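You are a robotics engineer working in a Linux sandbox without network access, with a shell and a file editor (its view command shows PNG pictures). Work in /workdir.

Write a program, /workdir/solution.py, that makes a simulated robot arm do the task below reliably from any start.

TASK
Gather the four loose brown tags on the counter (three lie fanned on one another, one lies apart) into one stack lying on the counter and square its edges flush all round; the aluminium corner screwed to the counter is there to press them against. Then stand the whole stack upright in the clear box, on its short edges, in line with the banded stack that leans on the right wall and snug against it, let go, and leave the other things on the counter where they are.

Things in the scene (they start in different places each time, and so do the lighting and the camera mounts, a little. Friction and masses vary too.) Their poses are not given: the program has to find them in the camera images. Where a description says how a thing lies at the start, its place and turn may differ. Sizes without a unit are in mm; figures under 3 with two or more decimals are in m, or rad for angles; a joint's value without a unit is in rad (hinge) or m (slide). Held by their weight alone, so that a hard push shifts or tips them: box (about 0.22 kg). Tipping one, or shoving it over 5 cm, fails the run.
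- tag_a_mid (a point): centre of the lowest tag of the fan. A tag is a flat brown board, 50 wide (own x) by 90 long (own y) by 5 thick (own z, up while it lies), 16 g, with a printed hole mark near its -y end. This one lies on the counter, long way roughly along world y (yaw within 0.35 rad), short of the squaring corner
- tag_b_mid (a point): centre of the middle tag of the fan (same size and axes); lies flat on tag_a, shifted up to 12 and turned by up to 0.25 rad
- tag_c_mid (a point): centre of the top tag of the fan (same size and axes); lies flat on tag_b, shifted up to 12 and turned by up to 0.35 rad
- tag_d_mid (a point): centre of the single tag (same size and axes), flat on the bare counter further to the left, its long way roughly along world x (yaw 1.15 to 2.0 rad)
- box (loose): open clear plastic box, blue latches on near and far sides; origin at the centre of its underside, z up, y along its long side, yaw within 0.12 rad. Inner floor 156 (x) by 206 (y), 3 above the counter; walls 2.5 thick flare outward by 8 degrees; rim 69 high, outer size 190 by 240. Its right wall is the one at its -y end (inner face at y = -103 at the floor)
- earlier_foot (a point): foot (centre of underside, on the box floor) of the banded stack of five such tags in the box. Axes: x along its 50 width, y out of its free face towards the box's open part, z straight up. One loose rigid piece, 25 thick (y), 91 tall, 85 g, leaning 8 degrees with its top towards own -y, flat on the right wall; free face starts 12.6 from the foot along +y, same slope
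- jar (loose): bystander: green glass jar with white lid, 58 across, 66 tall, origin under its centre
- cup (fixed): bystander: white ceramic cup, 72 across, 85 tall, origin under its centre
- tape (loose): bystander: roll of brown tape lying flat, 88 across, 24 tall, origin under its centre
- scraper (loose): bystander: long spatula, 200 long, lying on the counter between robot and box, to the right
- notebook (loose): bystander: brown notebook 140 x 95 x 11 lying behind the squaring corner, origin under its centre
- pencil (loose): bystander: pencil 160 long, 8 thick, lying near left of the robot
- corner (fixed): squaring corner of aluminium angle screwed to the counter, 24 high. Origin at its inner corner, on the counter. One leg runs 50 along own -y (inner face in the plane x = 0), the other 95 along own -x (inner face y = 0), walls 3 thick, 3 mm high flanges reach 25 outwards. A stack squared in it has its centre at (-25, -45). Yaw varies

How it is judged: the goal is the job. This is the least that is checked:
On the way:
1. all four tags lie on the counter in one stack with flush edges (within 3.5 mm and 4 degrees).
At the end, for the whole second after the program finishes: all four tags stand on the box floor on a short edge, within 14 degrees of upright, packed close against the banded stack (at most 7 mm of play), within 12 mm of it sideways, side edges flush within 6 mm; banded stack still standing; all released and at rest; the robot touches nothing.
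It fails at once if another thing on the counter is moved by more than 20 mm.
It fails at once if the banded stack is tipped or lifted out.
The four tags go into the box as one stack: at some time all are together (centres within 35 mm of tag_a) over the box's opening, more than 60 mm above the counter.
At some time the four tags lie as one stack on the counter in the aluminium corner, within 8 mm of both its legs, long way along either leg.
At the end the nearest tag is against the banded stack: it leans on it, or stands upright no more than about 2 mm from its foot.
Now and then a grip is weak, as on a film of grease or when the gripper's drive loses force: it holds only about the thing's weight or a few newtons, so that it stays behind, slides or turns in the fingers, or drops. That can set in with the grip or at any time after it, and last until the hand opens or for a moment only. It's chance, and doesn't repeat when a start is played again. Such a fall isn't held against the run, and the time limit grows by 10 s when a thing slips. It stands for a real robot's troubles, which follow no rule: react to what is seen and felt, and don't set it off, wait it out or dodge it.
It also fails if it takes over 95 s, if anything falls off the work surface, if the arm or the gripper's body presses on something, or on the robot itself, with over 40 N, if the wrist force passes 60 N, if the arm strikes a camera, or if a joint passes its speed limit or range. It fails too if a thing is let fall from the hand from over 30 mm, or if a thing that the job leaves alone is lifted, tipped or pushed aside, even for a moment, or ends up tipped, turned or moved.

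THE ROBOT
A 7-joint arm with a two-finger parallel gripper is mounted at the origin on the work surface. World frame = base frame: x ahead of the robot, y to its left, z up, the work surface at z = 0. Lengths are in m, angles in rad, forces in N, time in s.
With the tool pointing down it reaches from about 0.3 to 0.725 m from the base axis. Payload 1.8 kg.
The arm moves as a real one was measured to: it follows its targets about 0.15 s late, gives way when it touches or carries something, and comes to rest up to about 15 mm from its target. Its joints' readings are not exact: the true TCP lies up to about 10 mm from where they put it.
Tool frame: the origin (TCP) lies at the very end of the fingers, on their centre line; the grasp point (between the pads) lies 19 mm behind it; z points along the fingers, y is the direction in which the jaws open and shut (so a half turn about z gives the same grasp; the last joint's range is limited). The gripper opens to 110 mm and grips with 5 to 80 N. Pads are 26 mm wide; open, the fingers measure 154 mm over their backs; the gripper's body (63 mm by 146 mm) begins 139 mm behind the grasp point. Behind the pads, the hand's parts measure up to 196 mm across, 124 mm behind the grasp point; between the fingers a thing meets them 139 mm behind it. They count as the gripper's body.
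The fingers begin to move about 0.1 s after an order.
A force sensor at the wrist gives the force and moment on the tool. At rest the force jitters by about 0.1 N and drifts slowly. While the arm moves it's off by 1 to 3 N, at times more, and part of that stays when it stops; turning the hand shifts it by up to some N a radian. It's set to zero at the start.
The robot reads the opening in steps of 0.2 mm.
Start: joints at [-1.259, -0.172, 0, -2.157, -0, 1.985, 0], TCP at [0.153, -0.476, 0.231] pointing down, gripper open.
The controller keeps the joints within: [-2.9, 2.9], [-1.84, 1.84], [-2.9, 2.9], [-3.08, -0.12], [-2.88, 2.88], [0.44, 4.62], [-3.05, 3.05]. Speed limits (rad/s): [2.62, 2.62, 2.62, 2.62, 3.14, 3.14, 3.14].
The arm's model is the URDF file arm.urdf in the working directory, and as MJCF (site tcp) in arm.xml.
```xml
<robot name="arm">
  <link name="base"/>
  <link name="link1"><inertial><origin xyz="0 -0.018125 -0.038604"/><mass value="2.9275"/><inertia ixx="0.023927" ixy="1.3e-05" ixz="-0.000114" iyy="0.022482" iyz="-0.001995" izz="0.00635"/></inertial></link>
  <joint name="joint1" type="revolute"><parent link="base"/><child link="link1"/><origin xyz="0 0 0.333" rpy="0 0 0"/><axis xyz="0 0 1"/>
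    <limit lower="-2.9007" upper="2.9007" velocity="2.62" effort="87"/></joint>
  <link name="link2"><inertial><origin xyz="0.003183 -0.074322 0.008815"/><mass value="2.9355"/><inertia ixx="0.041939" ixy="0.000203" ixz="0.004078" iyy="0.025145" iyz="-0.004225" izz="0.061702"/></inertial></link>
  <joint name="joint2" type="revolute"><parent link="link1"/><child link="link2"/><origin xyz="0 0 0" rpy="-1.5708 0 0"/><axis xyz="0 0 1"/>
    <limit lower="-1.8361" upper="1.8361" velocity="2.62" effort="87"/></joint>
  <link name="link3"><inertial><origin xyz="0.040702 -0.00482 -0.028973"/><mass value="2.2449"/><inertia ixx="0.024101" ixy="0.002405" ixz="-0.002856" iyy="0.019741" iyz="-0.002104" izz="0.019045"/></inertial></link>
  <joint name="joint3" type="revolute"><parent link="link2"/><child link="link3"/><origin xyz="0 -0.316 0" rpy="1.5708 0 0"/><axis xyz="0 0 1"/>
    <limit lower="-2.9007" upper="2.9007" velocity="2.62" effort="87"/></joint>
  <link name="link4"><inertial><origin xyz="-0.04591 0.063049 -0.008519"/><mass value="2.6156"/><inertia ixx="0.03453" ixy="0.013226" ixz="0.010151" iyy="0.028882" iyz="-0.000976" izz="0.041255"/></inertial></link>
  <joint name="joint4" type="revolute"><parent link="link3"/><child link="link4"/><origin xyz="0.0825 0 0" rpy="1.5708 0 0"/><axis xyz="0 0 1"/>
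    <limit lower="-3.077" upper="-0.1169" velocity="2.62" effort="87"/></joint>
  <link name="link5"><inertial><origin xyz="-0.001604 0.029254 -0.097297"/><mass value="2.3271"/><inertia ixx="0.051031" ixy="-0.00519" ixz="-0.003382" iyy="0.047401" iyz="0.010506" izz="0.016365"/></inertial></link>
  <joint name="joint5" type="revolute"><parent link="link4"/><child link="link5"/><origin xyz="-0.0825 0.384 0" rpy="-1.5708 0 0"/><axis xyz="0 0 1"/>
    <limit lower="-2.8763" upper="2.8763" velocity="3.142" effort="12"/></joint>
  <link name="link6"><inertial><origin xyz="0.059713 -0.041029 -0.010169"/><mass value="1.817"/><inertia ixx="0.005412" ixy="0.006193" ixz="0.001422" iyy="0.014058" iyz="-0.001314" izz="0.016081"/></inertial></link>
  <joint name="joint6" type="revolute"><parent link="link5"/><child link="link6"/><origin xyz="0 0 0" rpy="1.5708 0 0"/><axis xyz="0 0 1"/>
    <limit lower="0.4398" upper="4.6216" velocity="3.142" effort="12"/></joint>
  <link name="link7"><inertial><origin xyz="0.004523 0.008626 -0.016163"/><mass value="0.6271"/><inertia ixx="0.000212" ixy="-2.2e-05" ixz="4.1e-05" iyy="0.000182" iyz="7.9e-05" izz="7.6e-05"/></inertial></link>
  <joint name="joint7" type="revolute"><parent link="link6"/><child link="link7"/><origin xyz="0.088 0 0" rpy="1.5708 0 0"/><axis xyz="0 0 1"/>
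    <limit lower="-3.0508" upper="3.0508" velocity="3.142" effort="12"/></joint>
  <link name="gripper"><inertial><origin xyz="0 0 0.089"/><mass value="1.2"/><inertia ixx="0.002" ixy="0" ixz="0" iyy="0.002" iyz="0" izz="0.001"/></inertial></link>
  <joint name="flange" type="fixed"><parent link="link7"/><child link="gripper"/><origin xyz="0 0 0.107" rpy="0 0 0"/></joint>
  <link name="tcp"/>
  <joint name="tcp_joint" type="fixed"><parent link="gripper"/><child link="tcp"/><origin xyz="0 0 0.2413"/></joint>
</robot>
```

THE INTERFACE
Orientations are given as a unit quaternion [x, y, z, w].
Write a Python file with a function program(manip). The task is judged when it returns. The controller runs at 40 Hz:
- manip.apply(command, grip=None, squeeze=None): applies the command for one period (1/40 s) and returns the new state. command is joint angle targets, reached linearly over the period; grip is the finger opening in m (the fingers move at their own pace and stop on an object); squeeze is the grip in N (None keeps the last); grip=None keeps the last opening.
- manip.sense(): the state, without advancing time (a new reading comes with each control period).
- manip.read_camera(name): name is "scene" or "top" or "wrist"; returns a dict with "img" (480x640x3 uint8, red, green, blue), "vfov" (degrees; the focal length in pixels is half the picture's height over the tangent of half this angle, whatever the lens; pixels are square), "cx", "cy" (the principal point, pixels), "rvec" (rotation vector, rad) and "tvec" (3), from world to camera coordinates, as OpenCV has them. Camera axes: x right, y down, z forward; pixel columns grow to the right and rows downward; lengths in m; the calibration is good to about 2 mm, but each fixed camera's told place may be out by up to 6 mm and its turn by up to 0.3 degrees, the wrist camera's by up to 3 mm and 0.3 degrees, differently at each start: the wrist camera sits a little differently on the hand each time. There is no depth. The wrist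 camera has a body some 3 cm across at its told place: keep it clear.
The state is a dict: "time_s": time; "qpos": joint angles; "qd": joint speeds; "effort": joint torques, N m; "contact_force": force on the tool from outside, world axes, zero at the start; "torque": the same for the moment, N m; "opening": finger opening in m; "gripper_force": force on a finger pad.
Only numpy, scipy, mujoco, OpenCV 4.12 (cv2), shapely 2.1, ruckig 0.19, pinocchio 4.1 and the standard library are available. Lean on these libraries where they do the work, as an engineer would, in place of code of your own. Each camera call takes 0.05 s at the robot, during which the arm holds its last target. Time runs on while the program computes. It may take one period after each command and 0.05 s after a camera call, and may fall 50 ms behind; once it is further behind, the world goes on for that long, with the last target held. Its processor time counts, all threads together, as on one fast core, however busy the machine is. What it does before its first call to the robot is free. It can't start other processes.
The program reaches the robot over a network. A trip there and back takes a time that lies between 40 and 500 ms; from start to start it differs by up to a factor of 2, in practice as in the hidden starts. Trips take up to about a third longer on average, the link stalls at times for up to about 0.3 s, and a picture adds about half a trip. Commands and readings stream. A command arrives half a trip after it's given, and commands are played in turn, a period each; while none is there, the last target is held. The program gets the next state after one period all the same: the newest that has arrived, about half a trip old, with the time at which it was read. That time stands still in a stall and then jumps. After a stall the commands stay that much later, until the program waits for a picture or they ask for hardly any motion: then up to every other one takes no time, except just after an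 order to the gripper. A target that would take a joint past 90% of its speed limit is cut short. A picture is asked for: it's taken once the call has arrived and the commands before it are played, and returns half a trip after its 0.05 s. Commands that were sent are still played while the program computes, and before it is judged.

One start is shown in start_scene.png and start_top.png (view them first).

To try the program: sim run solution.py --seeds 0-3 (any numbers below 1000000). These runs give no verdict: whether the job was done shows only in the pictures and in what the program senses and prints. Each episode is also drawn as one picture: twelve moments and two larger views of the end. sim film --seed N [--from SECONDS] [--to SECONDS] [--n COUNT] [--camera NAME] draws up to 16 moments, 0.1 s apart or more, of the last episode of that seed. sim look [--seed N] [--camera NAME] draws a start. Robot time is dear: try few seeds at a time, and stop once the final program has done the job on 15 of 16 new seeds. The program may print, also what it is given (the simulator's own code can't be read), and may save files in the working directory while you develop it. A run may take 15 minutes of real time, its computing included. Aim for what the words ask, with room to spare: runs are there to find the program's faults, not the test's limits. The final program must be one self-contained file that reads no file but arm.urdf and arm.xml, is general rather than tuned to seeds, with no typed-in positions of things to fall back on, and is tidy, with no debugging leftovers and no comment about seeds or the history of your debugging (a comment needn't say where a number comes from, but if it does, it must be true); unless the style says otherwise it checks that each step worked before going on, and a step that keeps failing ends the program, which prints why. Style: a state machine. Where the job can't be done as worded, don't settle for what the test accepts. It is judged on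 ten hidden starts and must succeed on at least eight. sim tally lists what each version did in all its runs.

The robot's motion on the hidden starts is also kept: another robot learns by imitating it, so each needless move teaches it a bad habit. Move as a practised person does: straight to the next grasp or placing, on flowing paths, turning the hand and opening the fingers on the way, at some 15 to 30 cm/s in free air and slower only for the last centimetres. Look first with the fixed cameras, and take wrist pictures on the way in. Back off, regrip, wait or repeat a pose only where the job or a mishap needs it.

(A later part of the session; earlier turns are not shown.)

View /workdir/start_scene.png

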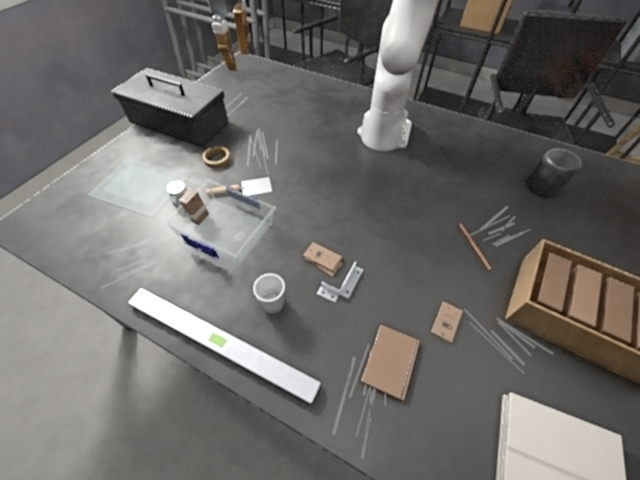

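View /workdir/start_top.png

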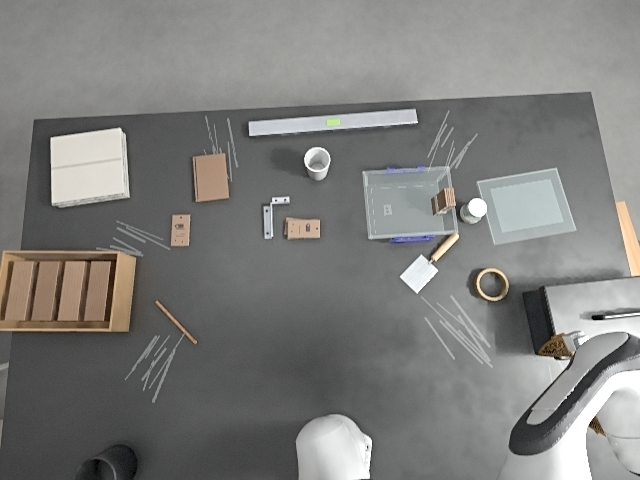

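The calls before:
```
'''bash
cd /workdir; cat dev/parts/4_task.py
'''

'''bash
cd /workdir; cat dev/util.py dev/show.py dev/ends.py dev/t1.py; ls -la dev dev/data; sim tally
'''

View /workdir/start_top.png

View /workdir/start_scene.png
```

```text


# ---------------------------------------------------------------- the job

# Ways to take a tag, the best first: how far ahead of its middle, the hand's turn and the width held.
# Holding it a little ahead brings the corner into the wrist camera's view on letting go.
Grip = namedtuple("Grip", "ahead yaw span")
GRIPS = [Grip(0.01, 0, TAG_W), Grip(0, np.pi / 2, TAG_L), Grip(-0.025, 0, TAG_W), Grip(0.028, 0, TAG_W)]
MARGIN = 0.016            # the jaws' opening beyond what they are to take
LEAST_YAW = -0.6          # of the hand, within the last joint's range
LOW, HIGH = 0.05, 0.125   # fingertip heights that clear the corner, and the box and the cup

# Squaring, in the corner's frame.
SKIM = 0.0006             # fingertips above the counter while they slide the pile
REAR_GRIP = 0.016         # the pads' middle from the pile's rear end
PRESS_X = -0.047          # where the pile meets the long leg
PRESS_SHORT = -0.069      # the pads slide this far, still behind the short leg's end,
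PRESS_LONG = -0.025       # or this far if a tag may have stayed behind
PRESS_SPEED = 0.04
SITES = [(-0.06, -0.08), (-0.15, -0.09), (-0.15, -0.15), (-0.22, -0.09)]  # places for starting a new pile

# Taking the stack, in its own frame: the hand's tilt, and its (y, z) for looking and for gripping.
TAKE_TILT = np.radians(30)
TAKE_LOOK = (-0.031, 0.027)
TAKE_GRIP = (-0.021, PAD / 2 * np.sin(TAKE_TILT))
STAND_TILT = LEAN - np.pi / 2

TRIES = 4


class Job:
    """The state machine: each state does one step, checks it and returns the next state."""

    def __init__(self, manip):
        self.manip, self.arm = manip, Arm(manip)
        self.mishaps = Counter()
        self.mount = np.zeros(3)
        self.shift = np.zeros(5)        # from the top camera's world to that of the joint readings
        self.obstacles = []             # footprints and heights, as the top camera saw them
        self.clutter = []               # the brown ones among them, as point sets
        self.corner = self.box = self.banded = None
        self.tag = self.grip = None     # the tag to be fetched, and how
        self.pile = self.outline = None  # where the tags are gathered, and the blob they make
        self.held = None                # the stack's pose in the hand
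        self.scattered = False          # whether the tags on the pile are uncounted
        self.travel = LOW

    def retry(self, why, state, tries=TRIES):
        self.mishaps[why] += 1
        if self.mishaps[why] > tries:
            raise Stop(f"{why}, {self.mishaps[why]} times")
        print(f"{why}; going on with '{state.__name__}'")
        return state

    # ---- looking

    def look(self, camera="wrist"):
        """A picture with the fingers masked; the wrist camera's is corrected for its mount."""
        view = View(self.manip.read_camera(camera))
        self.arm.state = self.manip.sense()
        hand = self.arm.measured()
        if camera == "wrist":
            view.eye = view.eye + turn(*hand[3:]) @ self.mount
        for side in (-1, 1):
            fingers = to_world(hand, finger_points(self.arm.state["opening"], side))
            view.hide(fingers, 3 if camera == "wrist" else 8)
        return view

    def tags_in(self, view, z=0.008):
        """The brown blobs in a picture that belong to the four tags."""
        for points in [*self.clutter, to_world(self.banded - self.shift, leaning_block(5))]:
            view.hide(points + self.shift[:3], 5)
        blobs = view.blobs(view.brown(), self.corner[2] + z, 0.0015)
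        return [b for b in blobs if on_counter(b.centre) and b.width > 0.03 and b.area < 0.025]

    def tags_near(self, view, pose):
        near = [b for b in self.tags_in(view) if np.linalg.norm(b.centre - pose[:2]) < 0.08]
        return min(near, key=lambda b: np.linalg.norm(b.centre - pose[:2]), default=None)

    # ---- planning

    def clearance(self, hand, opening):
        """The fingers' least distance from the obstacles that reach up to them."""
        points = to_world(hand, np.vstack([finger_points(opening, side) for side in (-1, 1)])) - self.shift[:3]
        return min(shape.distance(shapely.MultiPoint(points[points[:, 2] < max(height, points[:, 2].min()) + 0.005, :2]))
                   for shape, height in self.obstacles)

    def grip_pose(self, tag, grip):
        pose = at(tag, 0, grip.ahead, 0, grip.yaw)
        pose[3] = half_turns(pose[3], LEAST_YAW)
        return pose

    def free_grips(self, tag, room):
        return [g for g in GRIPS if self.clearance(self.grip_pose(tag, g), g.span + MARGIN) > room]

    def can_gather(self, blob):
        """Whether the blob is a pile that can be slid into the corner from where it lies."""
        x, y, _ = to_local(self.corner, blob.outline).T
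        return (blob.width < 0.085 and 0.08 < blob.length < 0.135 and abs(blob.yaw - self.corner[3]) < 0.65
                and x.min() > -0.27 and y.min() > -0.21 and y.max() < 0.01 and x[y > -SHORT_LEG].max(initial=-1) < 0.008
                and x.max() < 0.02)

    def room_to_take(self, stack):
        return all(self.clearance(at(stack, 0, *place, tilt=TAKE_TILT), TAG_W + MARGIN) > 0.005
                   for place in (TAKE_LOOK, TAKE_GRIP))

    def held_pose(self):
        return at(self.arm.measured(), *self.held)

    def holding(self, stack):
        """The hand pose that puts the held stack at the given pose."""
        angles = stack[3:] - self.held[3:]
        return np.array([*(stack[:3] - turn(*angles) @ self.held[:3]), *angles])

    def standing(self, gap, lift):
        """The hand pose that holds the stack upright, `gap` from the banded one and `lift` above the floor."""
        foot = at(self.banded, 0, BANDED_T / 2 + gap - lift * np.tan(LEAN), lift, tilt=STAND_TILT)
        return self.holding(at(foot, 0, -TAG_L / 2, 0))

    # ---- skills

    def lower(self, legs, goal, doubt=0.003, abort=lambda: False):
        """Goes through the legs and down to `goal`, slowly within `doubt` of its height, until it meets something.

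        Returns the pose at which it did, or None if it met nothing or met it too early.
        """
        arm = self.arm
        idle = arm.force(8)[2]

        def met():
            nonlocal idle
            rise = arm.force(2)[2] - idle
            if np.linalg.norm((arm.pose - goal)[:2]) < 0.005 and arm.pose[2] < goal[2] + doubt:
                return rise > 2.8 and arm.velocity()[2] > -0.008
            if rise < 4:
                idle = arm.force(16)[2]
            return rise > 10

        down = [Leg(goal + (doubt + 0.004) * UP, 0.14, 0.45), Leg(goal - (doubt + 0.008) * UP, 0.018, 0.4, 0.25)]
        stopped = arm.follow(legs + down, lambda: met() or abort()) or arm.hold(0.4, met)
        z = arm.measured()[2]
        print("   hit", z - goal[2])  #dbg
        if stopped and not abort() and z < goal[2] + doubt + 0.003:
            return at_height(goal, z)
        arm.unload(at_height(arm.pose, z))
        return None

    def clamp(self, spot, force, opening):
        """Stops pressing down and closes the jaws."""
        arm = self.arm
        travel = arm.state["opening"] - opening
        arm.opening, arm.squeeze = opening, force
        arm.unload(spot)
        arm.hold(0.05 + travel / JAW_SPEED)

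    def let_go(self, spot, opening):
        self.arm.opening = opening
        self.arm.unload(spot)
        self.arm.hold(0.05)

    def rise(self, height):
        """The leg that takes the hand straight up to at least the given height."""
        return Leg(at_height(self.arm.pose, max(self.arm.pose[2], height)), 0.18)

    # ---- states: gathering

    def survey(self):
        """Finds everything with the top camera, and the wrist camera's mount from the fingers it sees."""
        top, wrist = View(self.manip.read_camera("top")), View(self.manip.read_camera("wrist"))
        mount = mount_error(wrist, self.arm.measured(), self.arm.state["opening"])
        self.box = find_box(top)
        self.banded = None if self.box is None else find_banded(top, self.box)
        if mount is None or self.banded is None:
            return self.retry("the fingers, the box or the banded stack can't be made out", self.survey)
        blobs = top.blobs(top.brown(), TAG_T, 0.0008)
        tags = [b for b in blobs if 0.0035 < b.area < 0.008 and 0.04 < b.width < 0.085 and b.length < 0.13
                and on_counter(b.centre) and b.centre[1] > self.box[1]]
        tags.sort(key=lambda b: b.centre[1])
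        self.corner = find_corner(top, tags[0].centre) if len(tags) == 2 else None
        if self.corner is None:
            return self.retry("the fan, the single tag or the corner can't be made out", self.survey)
        self.mount = mount
        self.pile = Blob(top.on_plane(top.project(tags[0].outline), 0.012)).pose()
        self.tag = fit_brown(top, tag_block(), tags[1].pose(), [0.004, 0.004, FIXED, 0.1, FIXED])[0]
        self.tag[3] = half_turns(self.tag[3], LEAST_YAW)
        self.map_obstacles(top, [b for b in blobs if b not in tags])
        return self.approach

    def map_obstacles(self, top, brown):
        rim = footprint(to_world(self.box, block((-BOX_W / 2, BOX_W / 2), (-BOX_L / 2, BOX_L / 2), [0])))
        self.obstacles = [(rim.difference(rim.buffer(-0.007)), BOX_H),
                          (footprint(to_world(self.banded, leaning_block(5))), BOX_FLOOR_Z + LEANING_H)]
        for xs, ys in (((-LONG_LEG, 0), (0, FLANGE)), ((0, FLANGE), (-SHORT_LEG + 0.004, 0))):
            self.obstacles.append((footprint(to_world(self.corner, block(xs, ys, [0]))), CORNER_H))
        cup = find_cup(top, to_world(self.corner, [0.08, -0.12, 0]))
        if cup is not None:
            self.obstacles.append((shapely.Point(cup[:2]).buffer(CUP_R), CUP_H))
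        for blob in brown:
            shape = footprint(blob.outline)
            if shape.distance(shapely.Point(self.banded[:2])) > 0.02 and blob.centre[0] > 0.25:
                height = 0.13 if blob.area > 0.025 else 0.02
                self.obstacles.append((shape, height))
                self.clutter.append(np.vstack([blob.outline, blob.outline + [0, 0, height]]))

    def approach(self):
        """Goes over the single tag and takes a closer look."""
        arm = self.arm
        self.grip = next(iter(self.free_grips(self.tag, 0.012) or self.free_grips(self.tag, 0.002)), GRIPS[0])
        hover = self.grip_pose(self.tag, self.grip) + LOW * UP
        arm.opening = self.grip.span + MARGIN
        arm.follow([Leg(hover + 0.085 * UP), Leg(hover, 0.12, 1.15)])
        tag, support = fit_brown(self.look(), tag_block(), self.tag, [0.004, 0.004, 0.005, 0.1, FIXED], 0.022)
        print("   tag", tag - self.tag, support, self.grip)  #dbg
        if support < 0.6:
            return self.retry("the single tag is not where it was seen", self.seek)
        self.shift, self.tag = tag - self.tag, tag
        self.pile, self.corner, self.box, self.banded = (
            pose + self.shift for pose in (self.pile, self.corner, self.box, self.banded))
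        return self.pick

    def pick(self):
        spot = self.grip_pose(self.tag, self.grip)
        if self.travel == LOW:
            spot = self.lower([], spot)
        else:
            spot = self.lower([Leg(at_height(spot, self.arm.pose[2]))], spot + 0.007 * UP, 0.011)
        if spot is None:
            return self.retry("the fingers did not get down beside the tag", self.seek)
        if self.travel == LOW:
            self.pile[2] = self.corner[2] = spot[2]
        self.clamp(spot + 0.0003 * UP, 15 if self.travel == LOW else 25, self.grip.span - 0.02)
        return self.put

    def put(self):
        """Lays the tag on the pile."""
        arm, grip = self.arm, self.grip

        def lost():
            return arm.state["opening"] < grip.span - 0.009

        goal = at(self.pile, 0, grip.ahead, 3 * TAG_T, grip.yaw)
        legs = [self.rise(self.travel + 0.007), Leg(at_height(goal, self.travel + 0.007), overlap=0.55)]
        spot = self.lower(legs, goal, 0.003 if self.travel == LOW else 0.012, lost)
        if lost():
            return self.retry("the tag slipped out of the fingers", self.seek)
        if spot is None:
            return self.retry("the tag did not come to rest on the pile", self.set_down)
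        self.let_go(spot + 0.001 * UP, min(grip.span + 0.03, 0.104))
        if self.scattered:
            return self.seek
        return self.inspect if grip is GRIPS[0] else self.overlook

    def overlook(self):
        """Goes to where the wrist camera sees the pile and the corner."""
        hover = at(self.pile, 0, 0, 0.042)
        hover[3] = self.corner[3]
        legs = [self.rise(hover[2])]
        if self.arm.pose[2] > LOW:
            legs.append(Leg(at_height(hover, legs[0].pose[2]), overlap=0.25))
        self.arm.opening = 0.1
        self.arm.follow(legs + [Leg(hover, 0.2, 0.3)])
        return self.inspect

    # ---- states: squaring

    def inspect(self):
        """Measures the corner and the pile, and tells whether that is a flush stack in the corner."""
        view = self.look()
        cues = [(corner_edges(), view.light)]
        guess = self.corner if self.outline else search(view, cues, self.corner, 0.01)
        corner, support = fit_edges(view, cues, guess, [0.003, 0.003, 0.0005, 0.03, FIXED], (5, 3, 2))
        print("   corner", corner - self.corner, support)  #dbg
        if support > 0.5:
            self.shift, self.corner = self.shift + corner - self.corner, corner
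        elif not self.outline:
            return self.retry("the corner is not in view", self.overlook)
        pressed, self.outline = bool(self.outline), self.tags_near(view, self.pile)
        if not self.outline or not self.can_gather(self.outline):
            self.scattered = True
            return self.retry("the tags do not lie in one pile", self.seek)
        self.pile = at_height(self.outline.pose(), self.corner[2])
        squared = at(self.corner, -TAG_W / 2, -TAG_L / 2, 0)
        print("   pile", to_local(self.corner, self.pile[:3]), self.pile[3] - self.corner[3], self.outline.width, self.outline.length)  #dbg
        if np.linalg.norm((self.pile - squared)[:2]) < 0.012:
            stack, support = fit_brown(view, tag_block(4), squared, [0.003, 0.003, 0.001, 0.03, FIXED], 0.006)
            gap = -to_local(squared, stack[:3])[:2].min()
            print("   stack", -to_local(squared, stack[:3]), stack[3] - squared[3], support, overhang(view, tag_block(4), stack))  #dbg
            if support > 0.6 and gap < 0.004 and overhang(view, tag_block(4), stack) < 0.002:
                self.pile = at_height(stack, self.corner[2])
                return self.take if self.room_to_take(self.pile) else self.sidestep
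        return self.retry("the stack is not square in the corner yet", self.gather, 6) if pressed else self.gather

    def gather(self):
        """Closes the jaws round the rear end of the pile."""
        arm = self.arm
        x, y, _ = to_local(self.pile, self.outline.outline).T
        left, right = x[y < 0].min(), x[y < 0].max()
< truncated lines 298-318 >
...force(2)
        touch = max(REAR_GRIP - self.outline.length, start[1])
        near = max(touch - 0.008, start[1])
        lanes = np.arange(max(PRESS_X, start[0]), -0.07, -0.003)
        x = next((x for x in lanes if self.clearance(at(corner, x, near, 0), TAG_W) > 0.004), lanes[0])
        arm.squeeze = 35
        arm.follow([Leg(at(corner, x, near, SKIM), 0.08), Leg(at(corner, x, touch + 0.03, SKIM), PRESS_SPEED, 0.3, 0.3)],
                   lambda: along(arm.pose) > touch + 0.002 and abs(to_local(corner, arm.pose[:3])[0] - x) < 1e-3)
        some_loose = arm.state["opening"] > TAG_W - 0.0003 and touch - start[1] > 0.015
        end = PRESS_LONG if some_loose and x <= PRESS_X else PRESS_SHORT
        print("   carried", arm.state["opening"], arm.state["gripper_force"], arm.force(), x, end)  #dbg

        arm.squeeze = 5
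        for _ in range(round(4 / DT)):
            left = end - along(arm.heading())
            if (idle - arm.force()) @ forward[:3] > 18 or left < 0.001 and along(arm.measured()) > end - 0.005:
                break
            arm.step(arm.pose + forward * np.clip(6 * left + 0.004, 0, PRESS_SPEED) * DT)
        print("   pressed", to_local(corner, arm.measured()[:3]), arm.state["opening"], arm.force())  #dbg
        end = min(end, along(arm.measured()) + 0.005)
        if end <= PRESS_SHORT:
            arm.unload(at(corner, x, end + 0.004, SKIM))
            x = -TAG_W / 2
            arm.follow([Leg(at(corner, x + 0.004, end + 0.004, SKIM), 0.05, ramp=0.2)])
            arm.hold(0.05)
        self.let_go(at(corner, x, end, SKIM), TAG_W + MARGIN)
        self.pile = at(corner, x, -TAG_L / 2, 0)
        return self.inspect

    def sidestep(self):
        """Draws the stack along the long leg, to where the tilted hand has room beside the cup."""
        arm = self.arm
        places = (at(self.pile, -x, -0.001, 0) for x in np.arange(0.008, 0.08, 0.003))
        place = next(filter(self.room_to_take, places), None)
        if place is None:
            raise Stop("there is no room to take the stack")
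        print("   sidestep", to_local(self.pile, place[:3]))  #dbg
        if arm.pose[2] > self.pile[2] + 0.005:
            goal = at(self.pile, 0, PRESS_SHORT + TAG_L / 2, 0)
            arm.opening = TAG_W + MARGIN
            if self.lower([Leg(at_height(goal, arm.pose[2]))], goal) is None:
                return self.retry("the fingers did not get down beside the pile", self.overlook)
        self.clamp(at_height(arm.pose, self.pile[2] + SKIM), 10, TAG_W - 0.002)
        arm.follow([Leg(arm.pose + place - self.pile, 0.08)])
        self.let_go(arm.pose, TAG_W + MARGIN)
        self.pile = place
        return self.take

    # ---- states: into the box

    def take(self):
        """Takes the stack by its rear end with the hand tilted."""
        arm = self.arm
        arm.opening = TAG_W + MARGIN
        arm.follow([Leg(at(self.pile, 0, *TAKE_LOOK, tilt=TAKE_TILT), 0.15)])
        view, doubt = self.look(), [0.004, 0.004, 0.005, 0.03, FIXED]
        stack, support = fit_brown(view, tag_block(4), self.pile - 0.003 * UP, doubt, 0.014)
        three = fit_brown(view, tag_block(3), stack, doubt, 0.005)[1]
        print("   take", to_local(self.pile, stack[:3]), stack[3] - self.pile[3], support, three)  #dbg
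        if support < 0.55 or three > support + 0.05:
            self.scattered = True
            return self.retry("the stack is not all four tags", self.seek)
        spot = self.lower([], at(stack, 0, *TAKE_GRIP, tilt=TAKE_TILT), 0.004)
        if spot is None:
            return self.retry("the fingers did not get down beside the stack", self.overlook)
        self.clamp(spot + 0.001 * UP, 30, TAG_W - 0.012)
        self.held = np.array([0, *to_local(arm.pose, stack[:3])[1:], 0, -TAKE_TILT])
        return self.carry

    def stack_lost(self):
        return self.arm.state["opening"] < TAG_W - 0.008

    def carry(self):
        """Lifts the stack out of the corner and turns it upright on the way into the box."""
        lift = self.arm.pose + np.r_[turn(self.corner[3]) @ [-0.008, -0.008, 0.14], 0, 0]
        legs = [Leg(lift, 0.2), Leg(self.standing(0.09, 0.095), overlap=0.75), Leg(self.standing(0.075, 0.035), 0.15, 0.55)]
        if self.arm.follow(legs, self.stack_lost, 0.3):
            return self.dropped()
        return self.aim

    def dropped(self):
        self.scattered = True
        return self.retry("the stack slipped out of the fingers", self.seek)

    def aim(self):
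        """Measures how the stack sits in the fingers and where the banded stack stands."""
        arm = self.arm
        view = self.look()
        if self.stack_lost():
            return self.dropped()
        hand, guess = arm.measured(), self.held_pose()
        stack, support = fit_upright(view, guess, [0.0005, 0.0015, 0.0015, 0.01, 0.02])
        print("   held", to_local(guess, stack[:3]), stack[3:] - guess[3:], support, fit_upright(view, at(guess, 0, 0, TAG_T), [0.0005, 0.0015, 0.0015, 0.01, 0.02], count=3)[1], arm.state["opening"], arm.state["gripper_force"])  #dbg
        if support < 0.75:
            stack, support = max([(stack, support), fit_swung(view, guess, to_world(hand, [0, 0, 0.008]))], key=lambda fit: fit[1])
            print("   swung", to_local(guess, stack[:3]), stack[3:] - guess[3:], support)  #dbg
        if support < 0.5:
            return self.retry("the stack has come apart in the fingers", self.set_down)
        self.held = np.array([*to_local(hand, stack[:3]), 0, stack[4] - hand[4]])
        if abs(stack[4] - STAND_TILT) > 0.2:
            arm.follow([Leg(self.standing(0.075, 0.035), 0.15)])
            return self.retry("the stack has turned in the fingers", self.aim)
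        view.hide(to_world(stack, tag_block(4)), 2)
        banded, support = fit_leaning(view, 5, self.banded, [0.004, 0.004, 0.004, 0.03, FIXED], 0.02)
        print("   banded", banded - self.banded, support)  #dbg
        if support < 0.5:
            arm.follow([Leg(self.standing(0.085, 0.015), 0.15)])
            return self.retry("the banded stack can't be made out", self.aim, 2)
        self.banded, self.sight = banded, to_world(banded, [0, 0, LEANING_H]) - view.eye
        return self.stand

    def fingertip_gap(self):
        """The least gap to the banded stack that the fingertips leave, if they stick out behind the stack."""
        tips = to_local(self.held, block([0], (-PAD / 2, PAD / 2), [0]))
        return max(-tips[:, 2].min() - 0.002, 0.0003)

    def stand(self):
        """Sets the stack on the floor just short of the banded one, whose distance the floor's height then settles."""
        gap = self.fingertip_gap() + 0.004
        goal = self.standing(gap, 0)
        spot = self.lower([Leg(self.standing(gap, 0.014), 0.15)], goal, 0.004, self.stack_lost)
        if self.stack_lost():
            return self.release
        if spot is None:
            return self.retry("the stack did not come to rest on the box's floor", self.set_down)
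        self.banded[:3] += self.sight * (spot[2] - goal[2]) / self.sight[2]
        self.arm.unload(spot, 0.1)
        return self.snug

    def snug(self):
        self.arm.follow([Leg(self.standing(self.fingertip_gap(), 0.0008), 0.03, ramp=0.15)])
        return self.release

    def release(self):
        arm = self.arm
        arm.opening, arm.squeeze = TAG_W + 0.02, 5
        if not arm.hold(1.5, lambda: arm.state["opening"] > TAG_W + 0.006):
            arm.squeeze = 30
            arm.hold(0.5)
        tilt = STAND_TILT + TAKE_TILT
        arm.follow([Leg(at(self.banded, 0, 0.045, 0.12, tilt=tilt), 0.15)])
        return self.verify

    def verify(self):
        """Checks that four tags lean on the banded stack, in line with it."""
        view, fits = self.look(), []
        for gap in np.arange(0, 0.03, 0.005):
            guess = at(self.banded, 0, (BANDED_T + 4 * TAG_T) / 2 + gap, 0, tilt=gap / TAG_L)
            fits.append(fit_leaning(view, 4, guess, [0.003, 0.003, 0.001, 0.03, 0.03], 0.004 + gap / 3))
            if fits[-1][1] > 0.85:
                break
        stack, support = max(fits, key=lambda fit: fit[1])
        if support < 0.6:
            self.scattered = True
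            return self.retry("the tags do not stand in the box", self.seek)
        view.hide(to_world(stack, leaning_block(4)), 2)
        guess = at_height(self.banded, stack[2])
        banded = fit_leaning(view, 5, guess, [0.002, 0.002, FIXED, 0.01, FIXED], 0.003)[0]
        foot, top = to_local(banded, to_world(stack, leaning_block(4)[:2])) - leaning_block(5)[2:4]
        print("   end", foot, top, support, banded - self.banded)  #dbg
        if top[1] < -0.0035:
            raise Stop("a tag is missing from the stack in the box")
        if max(foot[1], top[1]) < 0.0045 and abs(foot[0]) < 0.006:
            return None
        self.banded = banded
        self.pile = at(at(stack, 0, -2 * TAG_T, 0, tilt=STAND_TILT), 0, -TAG_L / 2, 0)
        return self.retry("the stack is not snug against the banded one", self.regrip)

    # ---- states: after a mishap

    def regrip(self):
        """Takes the standing stack again and lifts it just off the floor."""
        arm = self.arm
        spot = at(self.pile, 0, TAKE_GRIP[0], TAKE_GRIP[1] + 0.0005, tilt=TAKE_TILT)
        arm.follow([Leg(at(spot, 0, 0, 0.03), 0.12), Leg(spot, 0.06, 0.3)])
        self.clamp(spot, 30, TAG_W - 0.012)
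        self.held = np.array([*to_local(spot, self.pile[:3]), 0, -TAKE_TILT])
        arm.follow([Leg(spot + 0.003 * UP, 0.03)])
        return self.snug

    def set_down(self):
        """Lays whatever is in the fingers on a free place near the corner."""
        arm = self.arm
        self.scattered = True
        arm.follow([self.rise(0.17)])
        site = self.free_site([b for camera in ("top", "scene") for b in self.tags_in(self.look(camera))])
        tilt = TAKE_TILT if abs(arm.pose[4]) > 0.1 else 0
        goal = at(site, 0, TAKE_GRIP[0] if tilt else 0, 0.035, tilt=tilt)
        spot = self.lower([Leg(at_height(goal, arm.pose[2]))], goal, 0.04, self.stack_lost)
        if spot is None and not self.stack_lost():
            raise Stop("what is in the fingers can't be set down")
        self.let_go(arm.pose if spot is None else spot, min(arm.state["opening"] + 0.025, 0.11))
        return self.seek

    def free_site(self, blobs):
        for x, y in SITES:
            site = at(self.corner, x, y, 0)
            place = footprint(to_world(site, tag_block()))
            if (all(place.distance(footprint(b.outline)) > 0.025 for b in blobs)
                    and self.clearance(at(site, 0, -TAG_L / 2, 0), 0.08) > 0.005):
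                return site
        raise Stop("there is no free place for a new pile")

    def seek(self):
        """Lifts the hand out of the way and looks for the tags with all cameras."""
        arm = self.arm
        self.mishaps["looks"] += 1
        if self.mishaps["looks"] > 3 * TRIES:
            raise Stop("the tags can't be brought together")
        up = self.rise(0.16)
        arm.follow([up, Leg(up.pose * [1, 1, 1, 1, 0], overlap=0.4)])
        arm.opening, arm.squeeze, self.travel = 0.11, 30, HIGH
        arm.hold(0.15)
        blobs = []
        for camera in ("wrist", "top", "scene"):
            for blob in self.tags_in(self.look(camera)):
                print("   seen", camera, to_local(self.corner, [*blob.centre, 0])[:2], round(blob.yaw, 2), round(blob.width, 3), round(blob.length, 3), self.can_gather(blob))  #dbg
                same = [b for b in blobs if footprint(b.outline).contains(shapely.Point(blob.centre))
                        or np.linalg.norm(b.centre - blob.centre) < 0.035]
                if all(blob.area > 1.35 * b.area for b in same):
                    blobs = [b for b in blobs if b not in same] + [blob]
        pile = min(filter(self.can_gather, blobs), key=lambda b: np.linalg.norm(b.centre - self.pile[:2]), default=None)
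        strays = [b for b in blobs if b is not pile]
        if pile is None and not strays:
            raise Stop("the tags are nowhere to be seen")
        if pile is None:
            self.pile, self.scattered = self.free_site(strays), True
        elif np.linalg.norm(pile.centre - self.pile[:2]) > 0.015:
            self.pile = at_height(pile.pose(), self.corner[2])
        if not strays:
            return self.overlook
        self.tag = min(strays, key=lambda b: np.linalg.norm(b.centre - arm.pose[:2])).pose()
        return self.scan

    def scan(self):
        """Goes over stray tags, and chooses the one on top and a way to take it."""
        arm = self.arm
        arm.follow([Leg(np.array([*self.tag[:2], HIGH, arm.pose[3], 0]))])
        view = self.look()
        heap = self.tags_near(view, self.tag)
        if heap is None:
            return self.retry("a stray tag is not where it was seen", self.seek)
        self.tag = at_height(find_top_tag(view, heap, self.corner[2] + 0.01), self.corner[2])
        self.tag[3] = half_turns(self.tag[3], LEAST_YAW)
        shape = shapely.Polygon(heap.outline[:, :2]).buffer(0)

        def covered(grip):
            tips = [footprint(to_world(self.grip_pose(self.tag, grip), block((x - 0.003, x + 0.003), (-PAD / 2, PAD / 2), [0])))
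                    for x in (-(grip.span + MARGIN) / 2, (grip.span + MARGIN) / 2)]
            return sum(shape.intersects(tip) for tip in tips)

        grips = sorted(self.free_grips(self.tag, 0.001), key=covered)
        print("   top tag", self.tag, [(g, covered(g)) for g in grips])  #dbg
        if not grips:
            return self.retry("a stray tag lies too close to something to be taken", self.drag)
        failures = self.mishaps["the tag slipped out of the fingers"] + self.mishaps["the fingers did not get down beside the tag"]
        self.grip = grips[max(failures - 1, 0) % len(grips)]
        arm.opening = self.grip.span + MARGIN
        return self.pick

    def drag(self):
        """Draws a tag into the open with the closed fingers pressed on it."""
        arm = self.arm
        spots = [self.grip_pose(self.tag, Grip(y, yaw, 0)) for y in (0, -0.02, 0.02) for yaw in (0, np.pi / 2)]
        goal = max(spots, key=lambda spot: min(self.clearance(spot, 0.01), 0.008))
        moves = [0.035 * np.array([np.cos(a), np.sin(a), 0, 0, 0]) for a in np.arange(0, 2 * np.pi, np.pi / 6)]
        move = max(moves, key=lambda m: self.clearance(at_height(goal + m, goal[2]), 0.01) + self.clearance(goal + m / 2, 0.01))
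        arm.opening = 0.01
        spot = self.lower([Leg(at_height(goal, arm.pose[2]))], goal + 0.018 * UP, 0.016)
        if spot is not None:
            arm.unload(spot - 0.002 * UP)
            arm.follow([Leg(arm.pose + move, 0.05)])
        return self.seek


def program(manip):
    state = Job(manip).survey
    try:
        while state:
            print(state.__name__)  #dbg
            state = state()
    except Stop as why:
        print("Stopped:", why)
```

```text
import pickle,numpy as np,cv2
np.set_printoptions(precision=4,suppress=True,linewidth=170)
def load(i): return pickle.load(open('/workdir/dev/data/s%d.pkl'%i,'rb'))
def proj(c,P):
    R=cv2.Rodrigues(np.array(c['rvec']))[0];f=240/np.tan(np.radians(c['vfov'])/2)
    q=P@R.T+c['tvec'];return q[...,:2]/q[...,2:]*f+[c['cx'],c['cy']]
def ortho(c,x0,x1,y0,y1,res,z=0):
    X,Y=np.meshgrid(np.arange(x1,x0,-res),np.arange(y1,y0,-res),indexing='ij')
    uv=proj(c,np.stack([X,Y,0*X+z],-1)).astype('f')
    return cv2.remap(c['img'],uv[...,0],uv[...,1],cv2.INTER_CUBIC)
def grid(ims,n,name):
    ims=list(ims)
    while len(ims)%n: ims.append(0*ims[0])
    cv2.imwrite(name,np.vstack([np.hstack(ims[i:i+n]) for i in range(0,len(ims),n)])[...,::-1])
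def plot(rows,name,W=1700,H=170):
    cols=[(200,0,0),(0,150,0),(0,0,220),(0,0,0),(200,120,0),(150,0,150),(0,160,160)]
    out=[]
    for lab,t,Y in rows:
        Y=np.array(Y,float).reshape(len(t),-1);t=np.array(t);a=np.full((H,W,3),255,np.uint8)
        lo,hi=Y.min(),Y.max()+1e-9;X=lambda t_:(50+(t_-t[0])/(t[-1]-t[0])*(W-60));Z=lambda y:H-8-(y-lo)/(hi-lo)*(H-16)
        for k in range(int(t[0])+1,int(t[-1])+1):
            cv2.line(a,(int(X(k)),0),(int(X(k)),H),(225,)*3);cv2.putText(a,str(k),(int(X(k)),H-2),0,.35,(90,)*3)
        stp=10**np.floor(np.log10((hi-lo)/2));stp*=1 if (hi-lo)/stp<8 else 2
        for y in np.arange(np.ceil(lo/stp)*stp,hi,stp):
            cv2.line(a,(50,int(Z(y))),(W,int(Z(y))),(225,)*3);cv2.putText(a,'%.4g'%round(y,6),(2,int(Z(y))+3),0,.35,(0,0,0))
        for j in range(Y.shape[1]): cv2.polylines(a,[(np.c_[X(t),Z(Y[:,j])]*16).astype(np.int32)],False,cols[j%7],1,cv2.LINE_AA,4)
        cv2.putText(a,lab,(60,14),0,.5,(0,0,0));a[-1]=0;out.append(a)
    cv2.imwrite(name,np.vstack(out)[...,::-1])
def parts():
    import glob
    return ''.join(open(f).read() for f in sorted(glob.glob('/workdir/dev/parts/*.py')))
def draw(img,uv,col=(0,255,0),k=1):
    for p in uv.reshape(-1,2): cv2.circle(img,tuple(int(round(((x+.5)*k-.5)*16)) for x in p),14,col,-1,cv2.LINE_AA,4)
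def handpose(q):
    import mujoco
    M=mujoco.MjModel.from_xml_path('/workdir/arm.xml');D=mujoco.MjData(M);D.qpos[:]=q;mujoco.mj_kinematics(M,D)
    p=D.site_xpos[0];a=D.site_xmat[0].reshape(3,3);yaw=np.arctan2(-a[1,1],-a[0,1]);c,s=np.cos(yaw),np.sin(yaw)
    return np.array([*p,yaw,np.arctan2(-s*a[0,2]+c*a[1,2],-a[2,2])]),a.copy()
def wview(G,pics,i):
    v0=G['View'](pics[1]);m=G['mount_error'](v0,handpose(pics[1]['s']['qpos'])[0],pics[1]['s']['opening'])
    v=G['View'](pics[i]);h,_=handpose(pics[i]['s']['qpos']);v.hand=h;v.eye=v.eye+G['turn'](*h[3:])@m
    half=pics[i]['s']['opening']/2
    for side in (-1, 1):
        profile = [(0, 0), (0.002, 0), (0.016, 0.03), (0.026, 0.055), (0.034, 0.09), (0.034, 0.13), (0, 0.13)]
        v.hide(G['to_world'](h, [(side * (half + t), y, z) for t, z in profile for y in (-.013,.013)]))
    return v
import sys
from util import *
exec(parts())
import os;os.chdir('/workdir')
log,pics=pickle.load(open('dev/data/r%s.pkl'%sys.argv[1],'rb'))
ims=[]
for p in pics[2:]:
    im=p['img'].copy();cv2.putText(im,'%.1f'%p['s']['time_s'],(5,25),0,.8,(0,255,0),2);ims.append(cv2.resize(im,None,fx=.75,fy=.75,interpolation=cv2.INTER_AREA))
grid(ims,4,'/tmp/a.png')
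class Fk:
    def sense(s): return log[0][1]
a=Arm(Fk());P=[]
for l in log: a.state=l[1];P.append(a.measured())
P=np.array(P);ref=np.array([l[3] for l in log]);t=np.array([l[1]['time_s'] for l in log]);F=np.array([l[1]['contact_force'] for l in log])
L=4;e=P-np.vstack([ref[:1]]*L+[ref[:-L]])
V=[]
for l in log:
    p,_=a.kinematics(l[1]['qpos']);V.append(np.linalg.norm(a.jacobian(p)[:3]@l[1]['qd']))
m=(t>=float(sys.argv[2]))&(t<=float(sys.argv[3])) if len(sys.argv)>2 else t>=0
plot([(n,t[m],np.array(y)[m]) for n,y in [('err mm',(e[:,:3]*1e3).clip(-6,6)),('ang',e[:,3:].clip(-.03,.03)),('z',np.c_[P[:,2],ref[:,2]].clip(-1,.03)*1e3),('speed',V),('F',F),('open',[l[1]['opening']*1e3 for l in log]),('gf',[l[1]['gripper_force'] for l in log])]],'/tmp/b.png')
import sys
from util import *
ims=[]
for sd in sys.argv[1:]:
    log,pics=pickle.load(open('data/r%s.pkl'%sd,'rb'));im=cv2.resize(pics[-1]['img'][185:395,260:420],None,fx=3,fy=3,interpolation=cv2.INTER_CUBIC);cv2.putText(im,sd,(5,25),0,.8,(0,255,0),2);ims.append(im)
grid(ims,4,'/tmp/a.png')
from util import *
import time
exec(parts())
ims=[]
for i in range(20):
    d=load(i);t0=time.process_time();v=View(d['top'])
    bl=[b for b in v.blobs(v.brown(),.005,2e-3) if on_counter(b.centre)]
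    tags=[b for b in bl if b.length<.125 and b.area<.008 and b.area>.0035]
    fan=min([b for b in tags if abs(b.yaw)<.8 and b.centre[1]>-.05],key=lambda b:b.centre[1])
    c=find_corner(v,fan.centre);box=find_box(v);bd=find_banded(v,box) if box is not None else None
    print(i,'%.3f'%(time.process_time()-t0),[(b.centre.round(3),round(b.width*1e3),round(b.length*1e3),round(b.area*1e6),round(b.yaw,2)) for b in bl].__str__().replace('np.float64','').replace('array',''))
    print('   ',c,box,bd,to_local(c,[*fan.centre,0]),to_local(box,bd[:3]) if bd is not None else '',to_local(c,to_world(box,[0,.12,0])))
    im=cv2.resize(d['top']['img'],None,fx=2,fy=2,interpolation=cv2.INTER_CUBIC)
    for b in tags: draw(im,v.project(b.outline[::4]),k=2)
    draw(im,v.project(to_world(c,corner_edges(False).points[::2])),(255,0,0),2)
    if box is not None:draw(im,v.project(to_world(box,block(np.linspace(-.095,.095,9),(-.12,.12),[.069]))),(255,0,0),2)
    if bd is not None:draw(im,v.project(to_world(bd,Edges.silhouette(leaning_block(),to_local(bd,v.eye)).points[::2])),(0,255,0),2)
    ims.append(im[300:630,300:960])
grid(ims[:15],3,'/tmp/a.png')
dev:
total 204
drwxr-xr-x 4 agent agent  4096 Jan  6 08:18 .
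drwxr-xr-x 4 agent agent  4096 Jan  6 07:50 ..
drwxr-xr-x 2 agent agent  4096 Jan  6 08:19 data
-rw-r--r-- 1 agent agent   292 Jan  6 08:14 ends.py
-rw-r--r-- 1 agent agent  2540 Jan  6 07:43 ex1.py
-rw-r--r-- 1 agent agent  2286 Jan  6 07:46 fake.py
-rw-r--r-- 1 agent agent  1348 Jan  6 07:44 fit1.py
-rw-r--r-- 1 agent agent  1106 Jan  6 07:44 fit2.py
-rw-r--r-- 1 agent agent  1254 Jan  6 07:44 fit3.py
-rw-r--r-- 1 agent agent  1840 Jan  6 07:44 fit4.py
-rw-r--r-- 1 agent agent 27725 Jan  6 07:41 grab.log
-rw-r--r-- 1 agent agent   590 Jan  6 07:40 grab.py
-rw-r--r-- 1 agent agent   872 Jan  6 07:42 kin.txt
-rw-r--r-- 1 agent agent 13268 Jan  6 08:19 last.log
drwxr-xr-x 2 agent agent  4096 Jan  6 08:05 parts
-rw-r--r-- 1 agent agent   780 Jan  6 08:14 pr.py
-rw-r--r-- 1 agent agent   885 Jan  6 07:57 ps2.py
-rw-r--r-- 1 agent agent   292 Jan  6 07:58 ps3.py
-rw-r--r-- 1 agent agent  6242 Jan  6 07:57 psim.py
-rwxr-xr-x 1 agent agent   497 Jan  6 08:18 run.sh
-rw-r--r-- 1 agent agent  1112 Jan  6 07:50 show.py
-rw-r--r-- 1 agent agent  1346 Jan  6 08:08 t1.py
-rw-r--r-- 1 agent agent  1248 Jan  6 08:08 t2.py
-rw-r--r-- 1 agent agent 61425 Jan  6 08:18 try.py
-rw-r--r-- 1 agent agent  2903 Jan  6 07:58 util.py
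-rw-r--r-- 1 agent agent   983 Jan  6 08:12 wrap.txt
-rw-r--r-- 1 agent agent  1125 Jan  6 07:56 x2.txt

dev/data:
total 265028
drwxr-xr-x 2 agent agent     4096 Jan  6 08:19 .
drwxr-xr-x 4 agent agent     4096 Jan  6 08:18 ..
-rw-r--r-- 1 agent agent  7043699 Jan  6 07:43 ex1.pkl
-rw-r--r-- 1 agent agent  8696253 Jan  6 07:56 r0.pkl
-rw-r--r-- 1 agent agent  9860473 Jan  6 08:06 r1.pkl
-rw-r--r-- 1 agent agent  8877886 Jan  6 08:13 r10.pkl
-rw-r--r-- 1 agent agent 18927650 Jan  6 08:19 r11.pkl
-rw-r--r-- 1 agent agent 41678931 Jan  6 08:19 r12.pkl
-rw-r--r-- 1 agent agent 26035997 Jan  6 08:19 r13.pkl
-rw-r--r-- 1 agent agent 18883485 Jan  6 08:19 r14.pkl
-rw-r--r-- 1 agent agent  7879028 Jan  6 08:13 r18.pkl
-rw-r--r-- 1 agent agent  8906357 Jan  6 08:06 r2.pkl
-rw-r--r-- 1 agent agent  8818658 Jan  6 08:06 r3.pkl
-rw-r--r-- 1 agent agent  7873755 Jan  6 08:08 r4.pkl
-rw-r--r-- 1 agent agent  7878415 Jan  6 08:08 r5.pkl
-rw-r--r-- 1 agent agent  9880778 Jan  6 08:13 r6.pkl
-rw-r--r-- 1 agent agent  8968402 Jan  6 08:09 r7.pkl
-rw-r--r-- 1 agent agent  7865076 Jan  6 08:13 r8.pkl
-rw-r--r-- 1 agent agent  7885391 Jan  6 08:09 r9.pkl
-rw-r--r-- 1 agent agent  2766084 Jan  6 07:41 s0.pkl
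-rw-r--r-- 1 agent agent  2766084 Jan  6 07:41 s1.pkl
-rw-r--r-- 1 agent agent  2766084 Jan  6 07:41 s10.pkl
-rw-r--r-- 1 agent agent  2766084 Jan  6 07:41 s11.pkl
-rw-r--r-- 1 agent agent  2766084 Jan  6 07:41 s12.pkl
-rw-r--r-- 1 agent agent  2766084 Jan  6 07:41 s13.pkl
-rw-r--r-- 1 agent agent  2766084 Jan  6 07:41 s14.pkl
-rw-r--r-- 1 agent agent  2766084 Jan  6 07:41 s15.pkl
-rw-r--r-- 1 agent agent  2766084 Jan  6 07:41 s16.pkl
-rw-r--r-- 1 agent agent  2766084 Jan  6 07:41 s17.pkl
-rw-r--r-- 1 agent agent  2766084 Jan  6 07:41 s18.pkl
-rw-r--r-- 1 agent agent  2766084 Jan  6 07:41 s19.pkl
-rw-r--r-- 1 agent agent  2766084 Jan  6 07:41 s2.pkl
-rw-r--r-- 1 agent agent  2766084 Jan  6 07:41 s3.pkl
-rw-r--r-- 1 agent agent  2766084 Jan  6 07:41 s4.pkl
-rw-r--r-- 1 agent agent  2766084 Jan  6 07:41 s5.pkl
-rw-r--r-- 1 agent agent  2766084 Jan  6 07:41 s6.pkl
-rw-r--r-- 1 agent agent  2766084 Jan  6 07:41 s7.pkl
-rw-r--r-- 1 agent agent  2766084 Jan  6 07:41 s8.pkl
-rw-r--r-- 1 agent agent  2766084 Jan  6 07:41 s9.pkl
version 1, dev/grab.py: 22 runs, on seeds 0-19; peak wrist force 0 N, highest fall 0 mm, largest shift of a thing to be left alone 0 mm
version 2, dev/ex1.py: 1 runs, on seeds 0; peak wrist force 26 N, highest fall 0 mm, largest shift of a thing to be left alone 0 mm
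version 3, dev/try.py: 1 runs, on seeds 0; peak wrist force 32 N, highest fall 1 mm, largest shift of a thing to be left alone 0 mm
version 4, dev/try.py: 1 runs, on seeds 0; peak wrist force 8 N, highest fall 0 mm, largest shift of a thing to be left alone 0 mm
version 5, dev/try.py: 3 runs, on seeds 1-3; peak wrist force 19 N, highest fall 1 mm, largest shift of a thing to be left alone 0 mm
version 6, dev/try.py: 3 runs, on seeds 1-3; peak wrist force 12 N, highest fall 0 mm, largest shift of a thing to be left alone 0 mm
version 7, dev/try.py: 6 runs, on seeds 4-9; peak wrist force 18 N, highest fall 0 mm, largest shift of a thing to be left alone 0 mm
version 8, dev/try.py: 4 runs, on seeds 6,8,10,18; peak wrist force 12 N, highest fall 1 mm, largest shift of a thing to be left alone 0 mm
version 9, dev/try.py: 4 runs, on seeds 11-14; peak wrist force 22 N, highest fall 0 mm, largest shift of a thing to be left alone 556 mm
The program as it stands hasn't run.
```

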